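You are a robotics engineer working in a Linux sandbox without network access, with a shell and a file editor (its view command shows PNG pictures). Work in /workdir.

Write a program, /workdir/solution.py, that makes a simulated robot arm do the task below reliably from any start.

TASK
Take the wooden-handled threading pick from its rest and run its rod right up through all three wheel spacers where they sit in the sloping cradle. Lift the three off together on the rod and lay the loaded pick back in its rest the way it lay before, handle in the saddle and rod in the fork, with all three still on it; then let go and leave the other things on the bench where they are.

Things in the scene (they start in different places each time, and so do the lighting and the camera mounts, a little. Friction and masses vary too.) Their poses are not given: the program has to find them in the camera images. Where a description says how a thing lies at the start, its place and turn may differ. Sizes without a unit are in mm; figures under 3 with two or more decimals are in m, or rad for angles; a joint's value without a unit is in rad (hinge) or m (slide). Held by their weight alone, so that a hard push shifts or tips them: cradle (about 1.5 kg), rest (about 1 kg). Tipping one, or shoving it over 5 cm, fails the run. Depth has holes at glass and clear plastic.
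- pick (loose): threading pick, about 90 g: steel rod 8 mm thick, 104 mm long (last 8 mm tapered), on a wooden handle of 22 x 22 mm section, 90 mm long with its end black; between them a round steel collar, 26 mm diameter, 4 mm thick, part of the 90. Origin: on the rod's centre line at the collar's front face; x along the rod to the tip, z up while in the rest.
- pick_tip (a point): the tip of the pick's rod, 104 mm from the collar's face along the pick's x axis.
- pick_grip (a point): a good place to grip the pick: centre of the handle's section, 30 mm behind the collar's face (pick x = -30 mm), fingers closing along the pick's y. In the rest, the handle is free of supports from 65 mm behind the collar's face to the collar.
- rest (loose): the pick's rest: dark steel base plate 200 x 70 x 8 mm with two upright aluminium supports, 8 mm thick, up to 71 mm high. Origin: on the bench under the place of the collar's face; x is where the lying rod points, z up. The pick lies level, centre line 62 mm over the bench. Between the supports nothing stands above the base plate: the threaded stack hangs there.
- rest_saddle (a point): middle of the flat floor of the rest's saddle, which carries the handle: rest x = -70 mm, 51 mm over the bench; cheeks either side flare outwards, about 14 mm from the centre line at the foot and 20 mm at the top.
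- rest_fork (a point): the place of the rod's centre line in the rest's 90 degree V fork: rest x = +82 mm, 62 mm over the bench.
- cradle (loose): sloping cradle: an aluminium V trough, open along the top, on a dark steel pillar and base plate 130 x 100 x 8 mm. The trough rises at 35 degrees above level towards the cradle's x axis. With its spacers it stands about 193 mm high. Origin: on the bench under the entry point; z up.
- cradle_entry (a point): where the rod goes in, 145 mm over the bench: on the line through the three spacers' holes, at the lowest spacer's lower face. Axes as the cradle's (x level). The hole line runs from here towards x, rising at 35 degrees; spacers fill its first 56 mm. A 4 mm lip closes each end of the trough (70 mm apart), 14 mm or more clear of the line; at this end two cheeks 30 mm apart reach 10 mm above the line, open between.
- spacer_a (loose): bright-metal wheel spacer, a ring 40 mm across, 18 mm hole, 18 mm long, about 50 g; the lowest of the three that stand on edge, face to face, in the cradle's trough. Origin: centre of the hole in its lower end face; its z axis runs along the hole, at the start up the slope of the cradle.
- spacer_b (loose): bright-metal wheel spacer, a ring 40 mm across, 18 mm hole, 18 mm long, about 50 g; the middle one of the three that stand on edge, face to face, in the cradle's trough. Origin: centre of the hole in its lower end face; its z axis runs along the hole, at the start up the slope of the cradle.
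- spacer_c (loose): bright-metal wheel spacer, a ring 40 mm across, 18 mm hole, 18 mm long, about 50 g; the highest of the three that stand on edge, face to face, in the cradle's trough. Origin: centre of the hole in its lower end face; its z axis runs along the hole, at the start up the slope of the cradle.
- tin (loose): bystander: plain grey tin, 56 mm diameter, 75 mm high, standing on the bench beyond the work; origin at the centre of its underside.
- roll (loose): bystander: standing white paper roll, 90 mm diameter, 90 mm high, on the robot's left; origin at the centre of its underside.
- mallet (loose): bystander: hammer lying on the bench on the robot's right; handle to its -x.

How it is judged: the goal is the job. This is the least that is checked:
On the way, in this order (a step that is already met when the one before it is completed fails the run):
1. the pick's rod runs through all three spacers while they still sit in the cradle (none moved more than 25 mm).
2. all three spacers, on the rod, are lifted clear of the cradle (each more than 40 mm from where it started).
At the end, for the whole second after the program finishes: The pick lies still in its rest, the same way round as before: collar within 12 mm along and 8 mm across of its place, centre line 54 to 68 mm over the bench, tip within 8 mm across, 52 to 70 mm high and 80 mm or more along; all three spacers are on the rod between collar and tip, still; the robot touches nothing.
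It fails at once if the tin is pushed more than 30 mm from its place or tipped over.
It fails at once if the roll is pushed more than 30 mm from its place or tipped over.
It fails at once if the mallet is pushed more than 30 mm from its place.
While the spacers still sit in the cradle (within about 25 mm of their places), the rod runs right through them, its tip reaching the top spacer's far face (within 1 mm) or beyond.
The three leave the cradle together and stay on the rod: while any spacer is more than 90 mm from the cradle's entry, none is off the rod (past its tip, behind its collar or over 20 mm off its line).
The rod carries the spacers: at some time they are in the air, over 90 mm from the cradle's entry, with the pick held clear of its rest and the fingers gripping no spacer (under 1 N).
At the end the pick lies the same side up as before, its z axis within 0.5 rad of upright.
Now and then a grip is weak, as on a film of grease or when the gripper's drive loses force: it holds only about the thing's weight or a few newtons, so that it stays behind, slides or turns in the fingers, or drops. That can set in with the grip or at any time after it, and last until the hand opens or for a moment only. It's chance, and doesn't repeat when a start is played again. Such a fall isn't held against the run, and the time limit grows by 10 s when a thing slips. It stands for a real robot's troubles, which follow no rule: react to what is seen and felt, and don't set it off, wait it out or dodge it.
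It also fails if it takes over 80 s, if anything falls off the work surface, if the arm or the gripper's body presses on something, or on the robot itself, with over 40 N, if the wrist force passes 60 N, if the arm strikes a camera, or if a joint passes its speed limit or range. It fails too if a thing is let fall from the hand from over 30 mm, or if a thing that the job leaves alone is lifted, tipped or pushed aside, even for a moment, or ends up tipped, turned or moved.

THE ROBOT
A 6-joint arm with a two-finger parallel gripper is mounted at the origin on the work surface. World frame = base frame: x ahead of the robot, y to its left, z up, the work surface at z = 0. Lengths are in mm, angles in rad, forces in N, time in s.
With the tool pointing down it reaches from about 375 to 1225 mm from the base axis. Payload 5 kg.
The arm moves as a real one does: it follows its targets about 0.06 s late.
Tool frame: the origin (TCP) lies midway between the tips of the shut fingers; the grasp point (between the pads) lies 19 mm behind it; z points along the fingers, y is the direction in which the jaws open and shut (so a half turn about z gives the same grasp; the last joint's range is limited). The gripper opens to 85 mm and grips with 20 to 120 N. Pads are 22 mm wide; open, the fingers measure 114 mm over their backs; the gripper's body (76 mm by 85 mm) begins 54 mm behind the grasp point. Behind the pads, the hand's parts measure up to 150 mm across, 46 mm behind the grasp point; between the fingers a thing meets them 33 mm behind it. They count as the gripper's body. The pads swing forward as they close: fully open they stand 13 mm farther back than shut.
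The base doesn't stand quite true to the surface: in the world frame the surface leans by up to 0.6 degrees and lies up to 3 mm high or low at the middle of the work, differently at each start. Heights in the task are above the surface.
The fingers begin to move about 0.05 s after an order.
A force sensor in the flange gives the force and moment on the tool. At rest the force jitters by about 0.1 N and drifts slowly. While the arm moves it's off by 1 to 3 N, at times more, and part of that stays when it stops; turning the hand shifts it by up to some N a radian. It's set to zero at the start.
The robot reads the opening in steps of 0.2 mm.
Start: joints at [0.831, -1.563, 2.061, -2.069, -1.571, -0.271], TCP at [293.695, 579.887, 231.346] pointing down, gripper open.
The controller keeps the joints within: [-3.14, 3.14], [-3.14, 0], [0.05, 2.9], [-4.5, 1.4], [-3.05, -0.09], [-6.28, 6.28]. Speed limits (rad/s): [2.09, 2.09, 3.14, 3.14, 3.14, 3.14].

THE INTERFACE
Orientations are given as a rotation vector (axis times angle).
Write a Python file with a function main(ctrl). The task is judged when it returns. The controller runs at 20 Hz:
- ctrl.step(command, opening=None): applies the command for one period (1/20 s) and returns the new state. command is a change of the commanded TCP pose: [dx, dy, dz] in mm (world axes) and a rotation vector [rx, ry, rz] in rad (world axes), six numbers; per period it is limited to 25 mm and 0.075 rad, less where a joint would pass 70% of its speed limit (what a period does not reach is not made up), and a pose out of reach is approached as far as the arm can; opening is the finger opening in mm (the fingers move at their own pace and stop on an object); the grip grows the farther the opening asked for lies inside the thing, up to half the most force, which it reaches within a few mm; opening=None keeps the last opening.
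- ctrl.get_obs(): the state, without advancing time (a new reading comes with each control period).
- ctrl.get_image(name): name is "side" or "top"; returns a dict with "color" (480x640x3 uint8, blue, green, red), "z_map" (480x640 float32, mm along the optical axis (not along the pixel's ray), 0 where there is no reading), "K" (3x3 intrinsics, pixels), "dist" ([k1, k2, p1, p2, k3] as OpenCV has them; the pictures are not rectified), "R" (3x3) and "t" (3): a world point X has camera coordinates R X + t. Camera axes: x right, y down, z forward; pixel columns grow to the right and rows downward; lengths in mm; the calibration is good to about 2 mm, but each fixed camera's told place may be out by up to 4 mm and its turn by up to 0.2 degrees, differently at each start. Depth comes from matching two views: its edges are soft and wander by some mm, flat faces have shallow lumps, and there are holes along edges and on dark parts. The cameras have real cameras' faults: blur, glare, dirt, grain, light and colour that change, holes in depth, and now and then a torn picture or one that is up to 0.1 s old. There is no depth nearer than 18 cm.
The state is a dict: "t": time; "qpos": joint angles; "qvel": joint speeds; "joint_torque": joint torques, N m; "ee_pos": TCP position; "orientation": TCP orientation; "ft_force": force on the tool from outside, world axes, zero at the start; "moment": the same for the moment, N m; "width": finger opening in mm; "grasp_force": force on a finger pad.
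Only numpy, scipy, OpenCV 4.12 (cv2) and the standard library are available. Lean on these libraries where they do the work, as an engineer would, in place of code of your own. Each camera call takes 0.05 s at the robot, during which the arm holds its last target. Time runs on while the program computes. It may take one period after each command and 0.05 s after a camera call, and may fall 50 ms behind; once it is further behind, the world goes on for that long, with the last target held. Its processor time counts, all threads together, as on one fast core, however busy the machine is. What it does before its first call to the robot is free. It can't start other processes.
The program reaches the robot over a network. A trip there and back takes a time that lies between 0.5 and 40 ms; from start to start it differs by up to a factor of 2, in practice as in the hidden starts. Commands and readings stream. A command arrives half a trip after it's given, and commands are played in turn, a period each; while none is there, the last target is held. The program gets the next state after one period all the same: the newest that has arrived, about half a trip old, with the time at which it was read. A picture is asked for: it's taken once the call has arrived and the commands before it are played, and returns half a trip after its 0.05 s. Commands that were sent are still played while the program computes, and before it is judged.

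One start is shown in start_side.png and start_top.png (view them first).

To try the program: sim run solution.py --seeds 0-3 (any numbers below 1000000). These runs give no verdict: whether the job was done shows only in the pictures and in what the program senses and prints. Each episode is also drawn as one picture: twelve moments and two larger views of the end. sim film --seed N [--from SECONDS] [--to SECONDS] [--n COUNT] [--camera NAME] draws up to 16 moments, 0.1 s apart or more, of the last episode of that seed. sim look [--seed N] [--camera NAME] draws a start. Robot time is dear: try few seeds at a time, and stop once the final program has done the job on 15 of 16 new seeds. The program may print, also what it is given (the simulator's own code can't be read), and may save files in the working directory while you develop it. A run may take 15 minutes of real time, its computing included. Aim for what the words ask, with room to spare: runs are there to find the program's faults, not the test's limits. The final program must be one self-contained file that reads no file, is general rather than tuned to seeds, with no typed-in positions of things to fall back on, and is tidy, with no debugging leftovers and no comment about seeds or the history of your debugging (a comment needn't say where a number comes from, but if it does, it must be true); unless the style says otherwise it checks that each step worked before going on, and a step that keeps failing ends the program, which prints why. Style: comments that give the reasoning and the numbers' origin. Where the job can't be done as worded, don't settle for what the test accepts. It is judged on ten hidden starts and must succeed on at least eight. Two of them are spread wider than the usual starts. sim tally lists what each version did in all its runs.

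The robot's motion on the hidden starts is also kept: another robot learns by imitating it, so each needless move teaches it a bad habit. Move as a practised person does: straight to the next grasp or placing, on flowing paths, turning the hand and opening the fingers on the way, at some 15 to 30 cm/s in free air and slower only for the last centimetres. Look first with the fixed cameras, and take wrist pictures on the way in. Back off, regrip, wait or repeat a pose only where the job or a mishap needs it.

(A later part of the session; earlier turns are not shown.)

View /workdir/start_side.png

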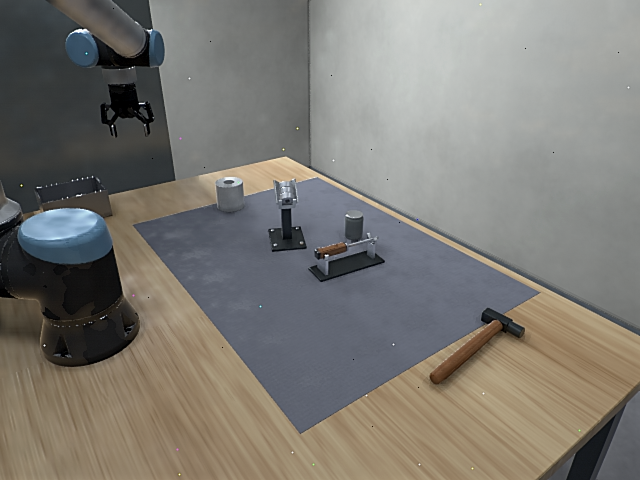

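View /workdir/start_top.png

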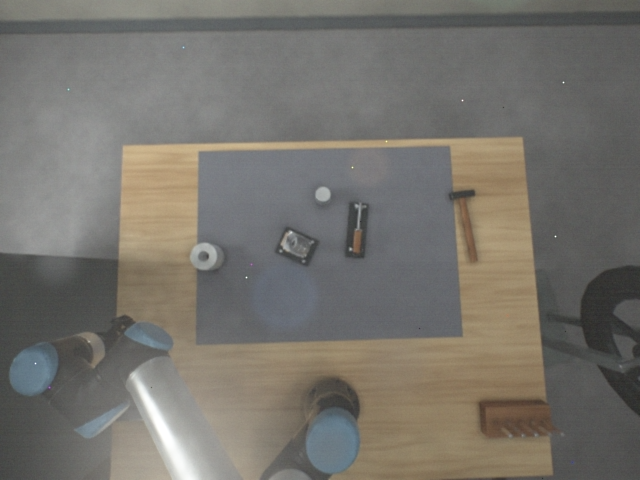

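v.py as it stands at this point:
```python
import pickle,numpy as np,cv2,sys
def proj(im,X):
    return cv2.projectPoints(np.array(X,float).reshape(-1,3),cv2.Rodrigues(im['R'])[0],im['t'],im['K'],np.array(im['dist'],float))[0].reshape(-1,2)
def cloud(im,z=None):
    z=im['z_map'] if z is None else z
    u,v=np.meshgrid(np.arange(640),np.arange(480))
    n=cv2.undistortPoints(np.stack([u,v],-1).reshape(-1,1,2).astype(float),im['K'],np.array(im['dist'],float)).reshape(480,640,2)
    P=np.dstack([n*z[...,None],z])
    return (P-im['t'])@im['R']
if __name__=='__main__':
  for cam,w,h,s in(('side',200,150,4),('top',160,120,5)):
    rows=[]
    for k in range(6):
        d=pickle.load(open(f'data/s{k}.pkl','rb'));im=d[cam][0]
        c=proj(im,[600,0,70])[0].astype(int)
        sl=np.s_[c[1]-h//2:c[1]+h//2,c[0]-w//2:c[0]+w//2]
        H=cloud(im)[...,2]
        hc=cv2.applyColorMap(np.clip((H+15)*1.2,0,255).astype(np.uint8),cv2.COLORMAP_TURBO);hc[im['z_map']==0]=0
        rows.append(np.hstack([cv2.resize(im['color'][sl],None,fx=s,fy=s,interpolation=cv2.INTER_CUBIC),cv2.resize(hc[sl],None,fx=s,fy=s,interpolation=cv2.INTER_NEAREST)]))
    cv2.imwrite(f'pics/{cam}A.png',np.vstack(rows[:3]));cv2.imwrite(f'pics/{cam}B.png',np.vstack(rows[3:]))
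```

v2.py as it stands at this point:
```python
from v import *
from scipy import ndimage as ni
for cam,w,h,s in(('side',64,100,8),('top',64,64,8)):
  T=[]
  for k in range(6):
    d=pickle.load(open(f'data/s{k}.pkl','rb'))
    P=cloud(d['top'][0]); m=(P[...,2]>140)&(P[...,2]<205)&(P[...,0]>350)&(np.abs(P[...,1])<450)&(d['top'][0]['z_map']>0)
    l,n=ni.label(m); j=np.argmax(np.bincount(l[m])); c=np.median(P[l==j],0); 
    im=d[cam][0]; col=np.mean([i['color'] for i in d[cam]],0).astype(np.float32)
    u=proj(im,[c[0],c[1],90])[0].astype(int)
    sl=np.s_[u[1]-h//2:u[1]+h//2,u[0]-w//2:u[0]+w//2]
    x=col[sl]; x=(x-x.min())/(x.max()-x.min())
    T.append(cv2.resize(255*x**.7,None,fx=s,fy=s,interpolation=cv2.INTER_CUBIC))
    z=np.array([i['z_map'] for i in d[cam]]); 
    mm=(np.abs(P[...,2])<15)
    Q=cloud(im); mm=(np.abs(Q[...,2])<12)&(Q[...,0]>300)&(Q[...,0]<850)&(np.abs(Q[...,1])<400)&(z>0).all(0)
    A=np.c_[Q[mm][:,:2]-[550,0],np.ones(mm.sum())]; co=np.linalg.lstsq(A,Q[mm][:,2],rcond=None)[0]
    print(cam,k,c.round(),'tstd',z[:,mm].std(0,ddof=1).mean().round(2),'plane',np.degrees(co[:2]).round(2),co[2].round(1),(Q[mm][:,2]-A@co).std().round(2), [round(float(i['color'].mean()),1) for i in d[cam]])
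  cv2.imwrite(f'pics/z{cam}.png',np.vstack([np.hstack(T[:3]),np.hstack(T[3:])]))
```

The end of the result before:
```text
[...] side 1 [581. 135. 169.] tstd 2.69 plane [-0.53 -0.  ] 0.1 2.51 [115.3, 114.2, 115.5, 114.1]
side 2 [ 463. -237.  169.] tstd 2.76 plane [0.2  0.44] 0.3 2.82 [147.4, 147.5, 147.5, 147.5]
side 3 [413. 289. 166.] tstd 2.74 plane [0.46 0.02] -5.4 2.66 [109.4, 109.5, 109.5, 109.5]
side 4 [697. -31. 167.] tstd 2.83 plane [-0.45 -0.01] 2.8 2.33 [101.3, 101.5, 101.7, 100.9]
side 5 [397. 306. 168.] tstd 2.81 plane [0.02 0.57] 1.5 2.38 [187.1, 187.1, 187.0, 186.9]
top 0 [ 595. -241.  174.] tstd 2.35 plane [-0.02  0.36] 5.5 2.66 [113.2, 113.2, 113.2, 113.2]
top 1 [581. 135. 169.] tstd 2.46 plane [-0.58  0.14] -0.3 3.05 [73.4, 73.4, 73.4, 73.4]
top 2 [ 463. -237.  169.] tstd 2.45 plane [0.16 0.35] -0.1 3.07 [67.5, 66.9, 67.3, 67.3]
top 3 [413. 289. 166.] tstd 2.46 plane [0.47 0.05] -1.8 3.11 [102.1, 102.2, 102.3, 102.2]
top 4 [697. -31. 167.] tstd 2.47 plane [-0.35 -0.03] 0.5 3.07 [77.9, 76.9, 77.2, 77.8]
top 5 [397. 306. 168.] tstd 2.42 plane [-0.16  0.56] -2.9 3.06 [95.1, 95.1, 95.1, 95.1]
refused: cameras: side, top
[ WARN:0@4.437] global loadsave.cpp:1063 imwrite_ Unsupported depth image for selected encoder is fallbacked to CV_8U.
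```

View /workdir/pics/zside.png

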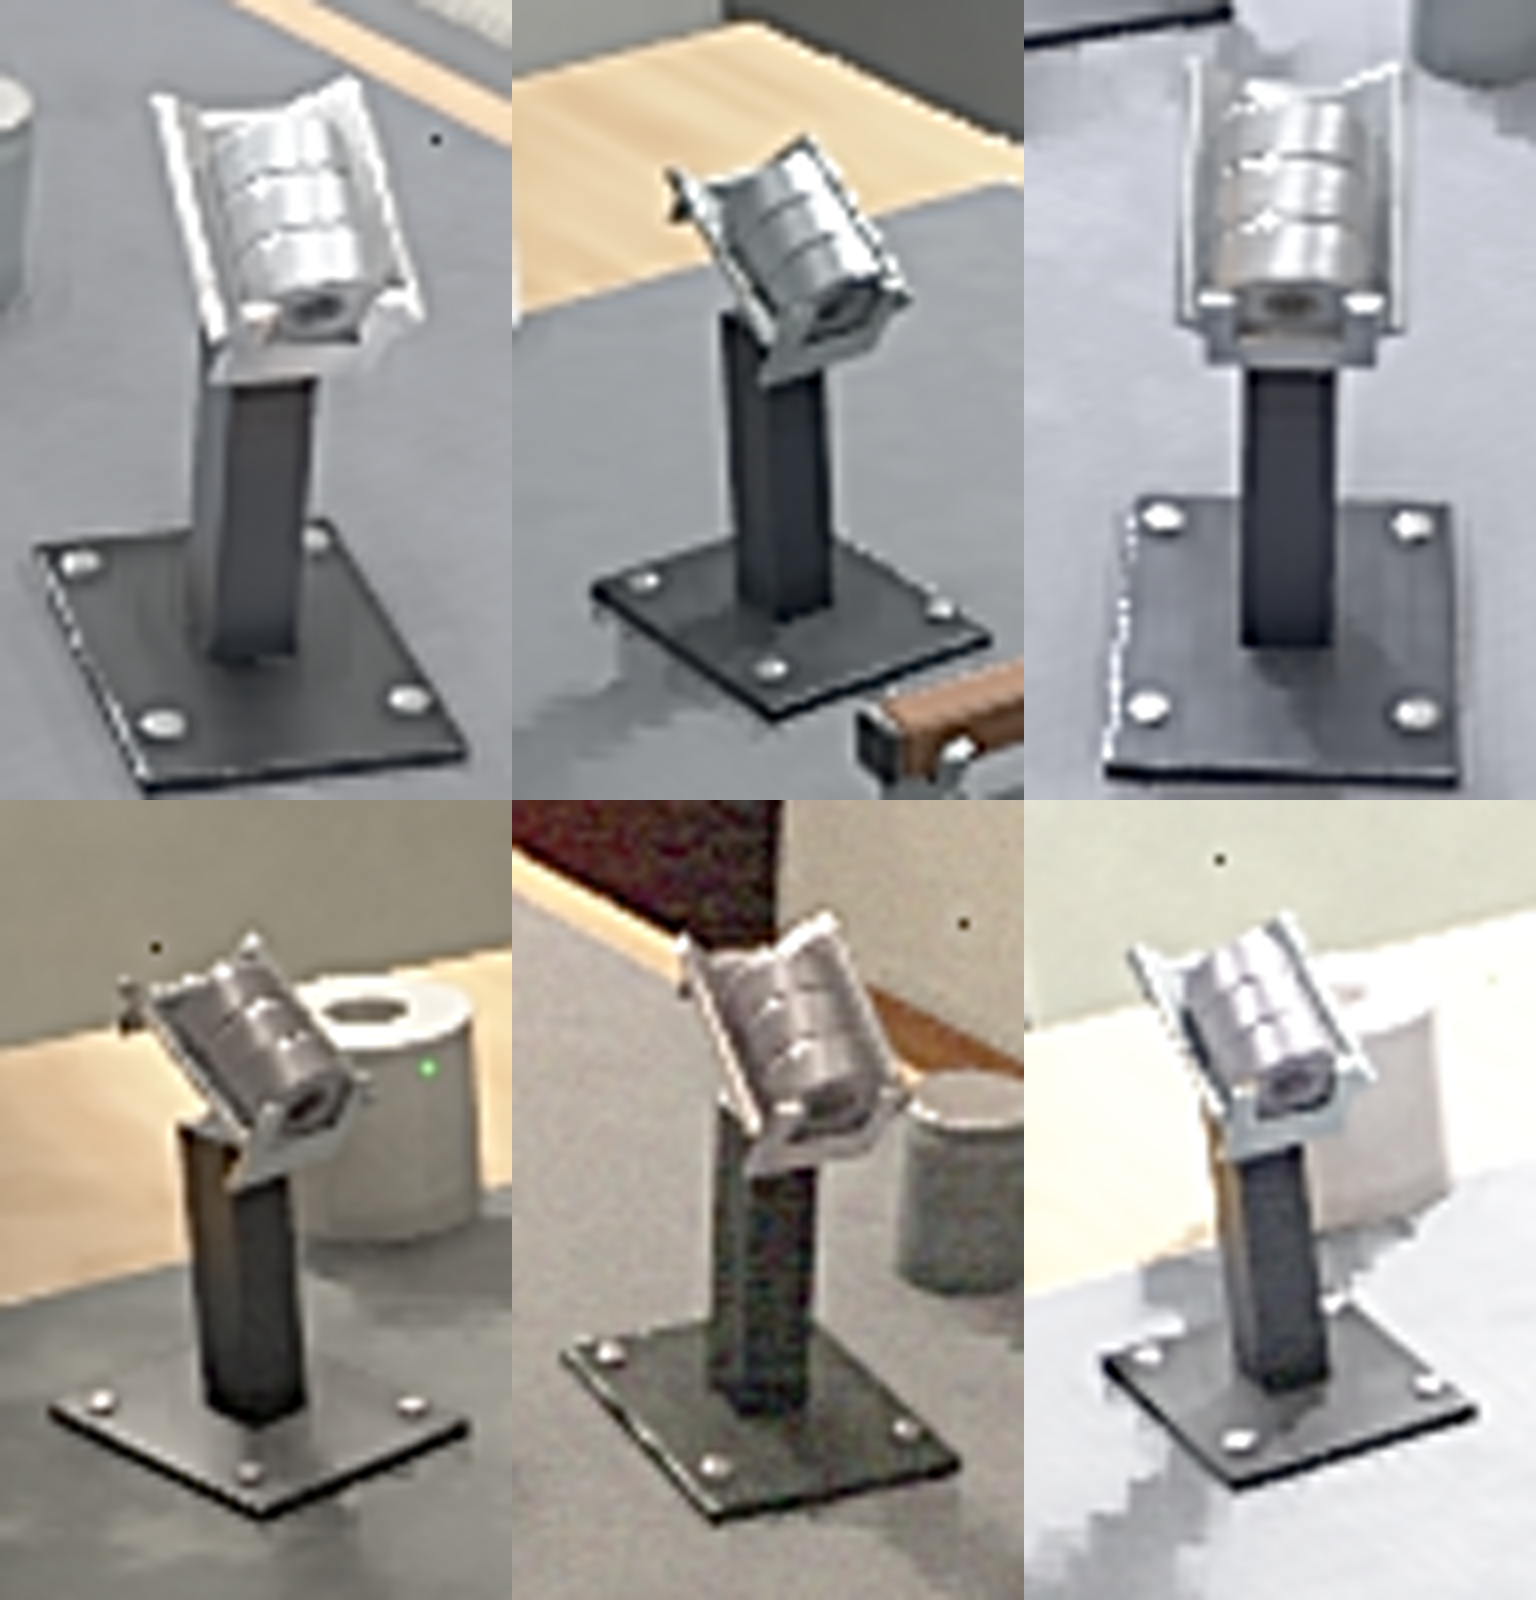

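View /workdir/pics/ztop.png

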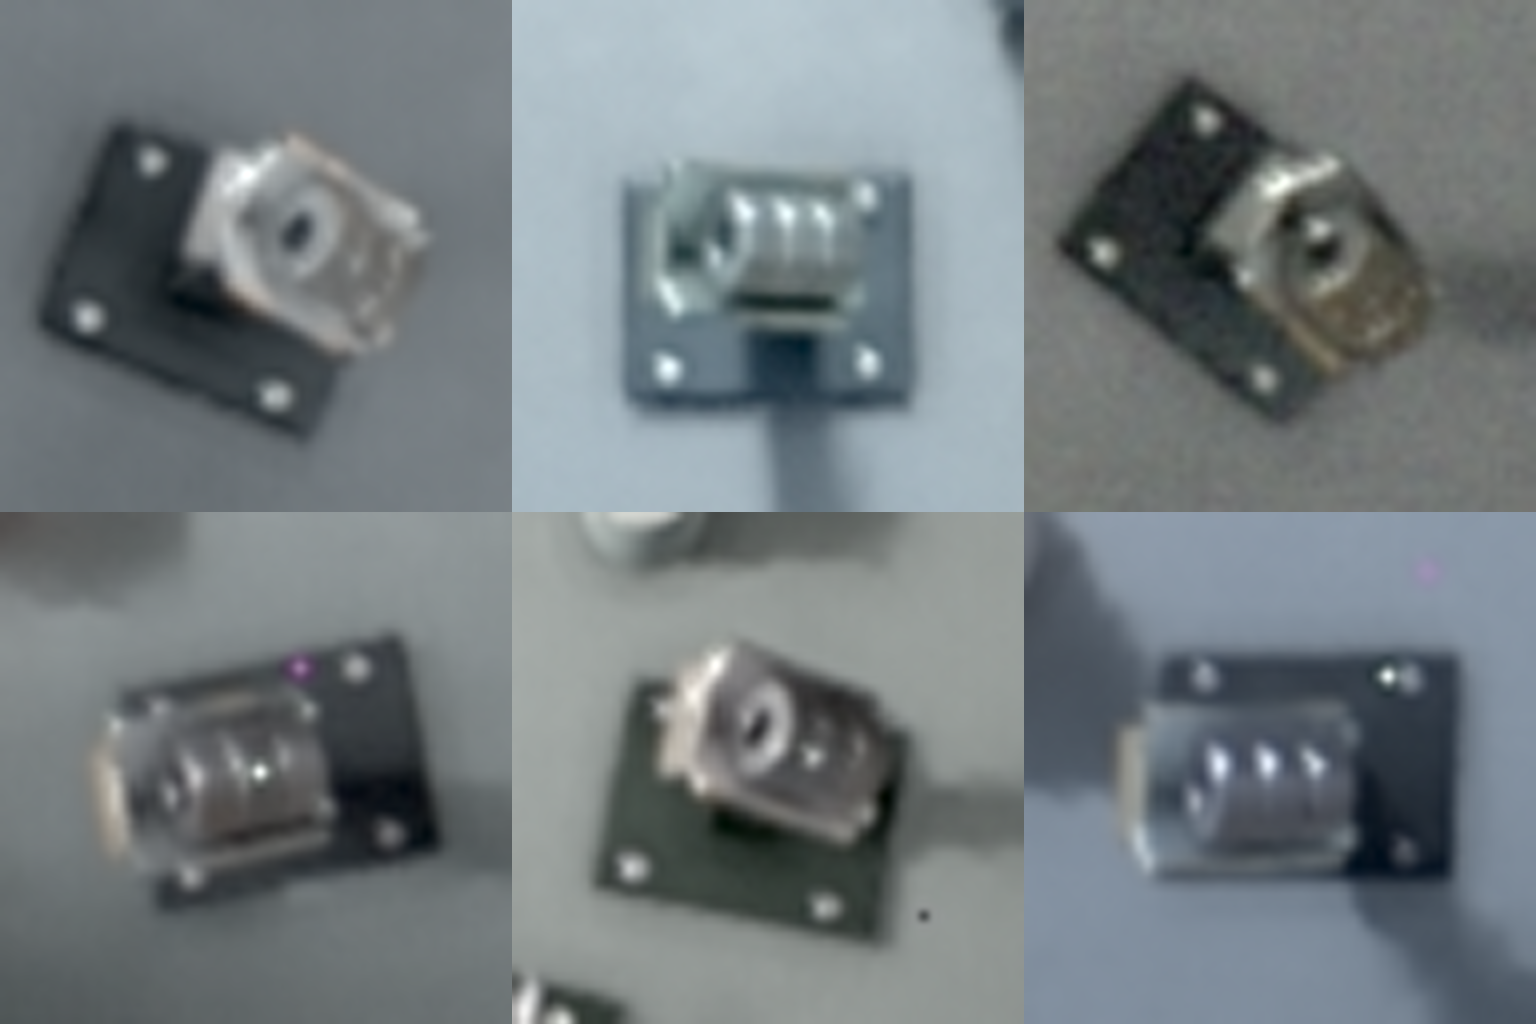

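```bash
cd /workdir; cat > m1.py <<'E'
from v import *
from scipy import ndimage as ni
from scipy.optimize import least_squares, minimize
from scipy.spatial.transform import Rotation as Ro
def load(k):
    d=pickle.load(open(f'data/s{k}.pkl','rb')); o={}
    for c in('side','top'):
        im=dict(d[c][0]); im['color']=np.mean([i['color'] for i in d[c]],0).astype(np.float32)
        z=np.array([i['z_map'] for i in d[c]]); n=(z>0).sum(0); im['z_map']=np.where(n>1,z.sum(0)/np.maximum(n,1),0)
        P=cloud(im); m=(np.abs(P[...,2])<15)&(P[...,0]>300)&(P[...,0]<850)&(np.abs(P[...,1])<400)&(im['z_map']>0)
        A=np.c_[P[m][:,:2],np.ones(m.sum())]; z=P[m][:,2]; w=np.ones(len(z),bool)
        for _ in range(4):
            co=np.linalg.lstsq(A[w],z[w],rcond=None)[0]; w=np.abs(z-A@co)<4
        im['P']=P; im['pl']=co; im['h']=np.where(im['z_map']>0,P[...,2]-P[...,:2]@co[:2]-co[2],-999); o[c]=im
    return o
def pose(pl,x,y,a):
    n=np.array([-pl[0],-pl[1],1]);n/=np.linalg.norm(n); ex=np.array([np.cos(a),np.sin(a),0]);ex-=n*(ex@n);ex/=np.linalg.norm(ex)
    return np.c_[ex,np.cross(n,ex),n],np.array([x,y,pl[0]*x+pl[1]*y+pl[2]])
def platefit(im,p0,L,W):
    g=cv2.GaussianBlur(np.log(im['color'].mean(2)+20),(0,0),.7); gx=cv2.Sobel(g,cv2.CV_32F,1,0);gy=cv2.Sobel(g,cv2.CV_32F,0,1)
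    def sc(p):
        R,t=pose(im['pl'],*p[:2],p[2]/100); V=np.array([[a*L/2,b*W/2,z] for a in(-1,1) for b in (-1,1) for z in(0,8)])@R.T+t
        h=cv2.convexHull(proj(im,V).astype(np.float32))[:,0]; s=0
        for a,b in zip(h,np.roll(h,-1,0)):
            l=np.linalg.norm(b-a); n=np.array([b[1]-a[1],a[0]-b[0]])/l; q=a+np.linspace(.1,.9,20)[:,None]*(b-a)
            s+=l*np.tanh(n[0]*ni.map_coordinates(gx,q.T[::-1],order=1)+n[1]*ni.map_coordinates(gy,q.T[::-1],order=1)).mean()
        return -s
    return sc
res={}
for k in range(6):
    o=load(k); im=o['top'];P=im['P'];h=im['h']
    m=(h>130)&(h<205)&(P[...,0]>330)&(np.abs(P[...,1])<450); l,n=ni.label(m); Q=P[l==np.argmax(np.bincount(l[m]))]
    c=Q.mean(0); g=np.linalg.lstsq(np.c_[Q[:,:2],np.ones(len(Q))],Q[:,2],rcond=None)[0]; a=np.arctan2(g[1],g[0])
    sc=platefit(im,0,130,100)
    G=[(c[0]+i,c[1]+j,(a+np.radians(t))*100) for i in range(-12,13,4) for j in range(-12,13,4) for t in range(-28,29,4)]
    p=min(G,key=sc); out={}
    for cam in('top','side'):
        sc=platefit(o[cam],0,130,100); p=minimize(sc,p,method='Nelder-Mead',options=dict(initial_simplex=np.r_[[p],p+2*np.eye(3)])).x; out[cam]=p
        print(k,cam,p[:2].round(1),np.degrees(p[2]/100).round(1),'blob',c.round(),np.degrees(a).round())
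    res[k]=out
pickle.dump(res,open('data/plates.pkl','wb'))
img=np.zeros((2,3,880,600,3),np.uint8)
for ci,cam in enumerate(('top','side')):
  for k in range(6):
    o=load(k);im=o[cam];p=res[k][cam];R,t=pose(im['pl'],*p[:2],p[2]/100);Q=((im['P']-t)@R)[im['z_map']>0];Q=Q[(np.abs(Q[:,:2])<74).all(1)&(Q[:,2]>-5)&(Q[:,2]<210)]
    for j,(a,b,q) in enumerate(((Q[:,0],Q[:,2],np.abs(Q[:,1])<8),(Q[:,1],Q[:,2],Q[:,2]>-9),(Q[:,0],Q[:,1]+100,Q[:,2]>25))):
        for x,y,zz in zip(a[q],b[q],Q[q,2]): cv2.circle(img[ci,j],(int(300+4*x),int(860-4*y)),1,(255,255,255) if zz>110 else (0,200,255),-1)
  for j in range(3):
    for v in range(-60,61,20): cv2.line(img[ci,j],(300+4*v,0),(300+4*v,880),(90,50,0) if v else (0,0,200))
    for v in range(0,211,20): cv2.line(img[ci,j],(0,860-4*v),(600,860-4*v),(90,50,0));cv2.putText(img[ci,j],str(v),(0,860-4*v),0,.5,(0,255,0))
cv2.imwrite('pics/cl.png',np.vstack([np.hstack(r) for r in img]))
E
python3 m1.py
```

View /workdir/pics/cl.png

```text
0 top [ 596.5 -231.7] 64.4 blob [ 596. -243.  170.] 89.0
0 side [ 594.5 -236.6] 67.5 blob [ 596. -243.  170.] 89.0
1 top [576.4 149.2] 91.4 blob [582. 136. 166.] 129.0
1 side [580.1 134.8] 89.9 blob [582. 136. 166.] 129.0
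2 top [ 468.5 -230.8] 52.8 blob [ 463. -237.  166.] 59.0
2 side [ 473.8 -228. ] 52.6 blob [ 463. -237.  166.] 59.0
3 top [410.5 302.3] 103.8 blob [413. 290. 163.] 97.0
3 side [409.6 303.9] 98.8 blob [413. 290. 163.] 97.0
4 top [698.9 -23.2] 80.2 blob [698. -31. 166.] 62.0
4 side [695.4 -26.9] 80.7 blob [698. -31. 166.] 62.0
5 top [394.9 319.9] 89.6 blob [397. 307. 166.] 121.0
5 side [391.2 319.4] 91.4 blob [397. 307. 166.] 121.0
```

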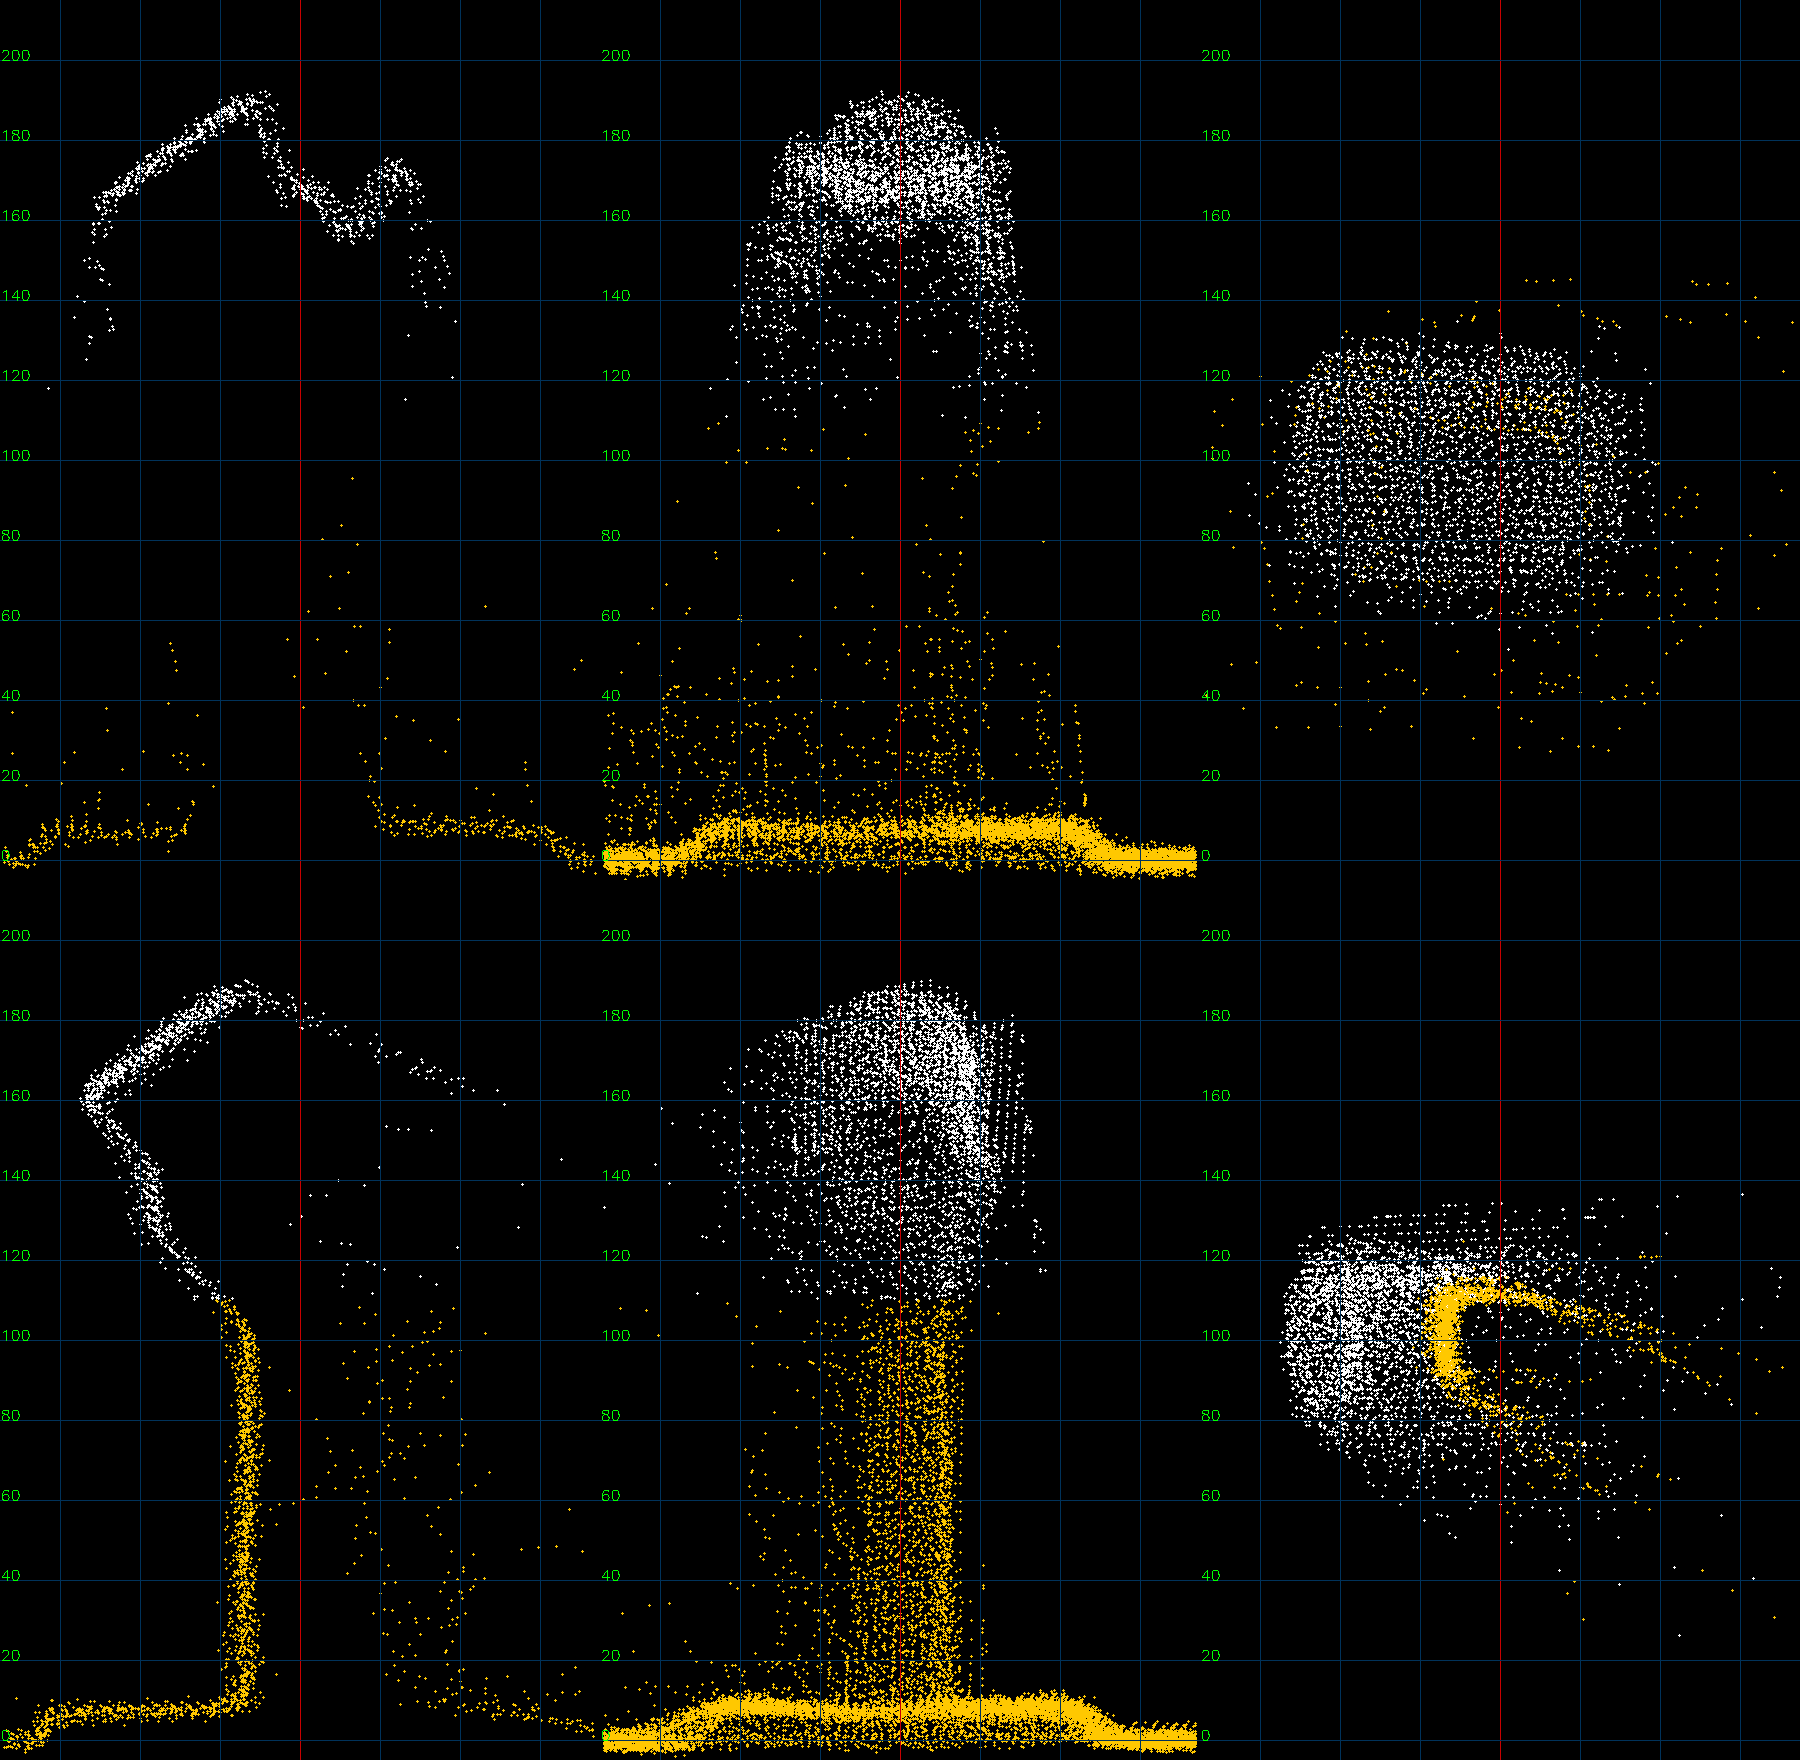

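```bash
cd /workdir; rm pics/look_*; for s in $(seq 10 39); do sim look --seed $s --camera top; done > looks.txt; python3 - <<'E'
import cv2,numpy as np
f=[l.split()[-1] for l in open('/workdir/looks.txt')]
I=[cv2.imread(x) for x in f]; print(I[0].shape)
T=[]
for i,im in enumerate(I):
    c=im[130:350,180:480].astype(float); c=np.clip(c*130/c.mean(),0,255).astype(np.uint8).copy(); cv2.putText(c,str(10+i),(5,20),0,.6,(0,0,255),2); T.append(c)
cv2.imwrite('/workdir/pics/layouts.png',np.vstack([np.hstack(T[i:i+6]) for i in range(0,30,6)]))
E
```

View /workdir/pics/layouts.png

```text
(480, 640, 3)
```

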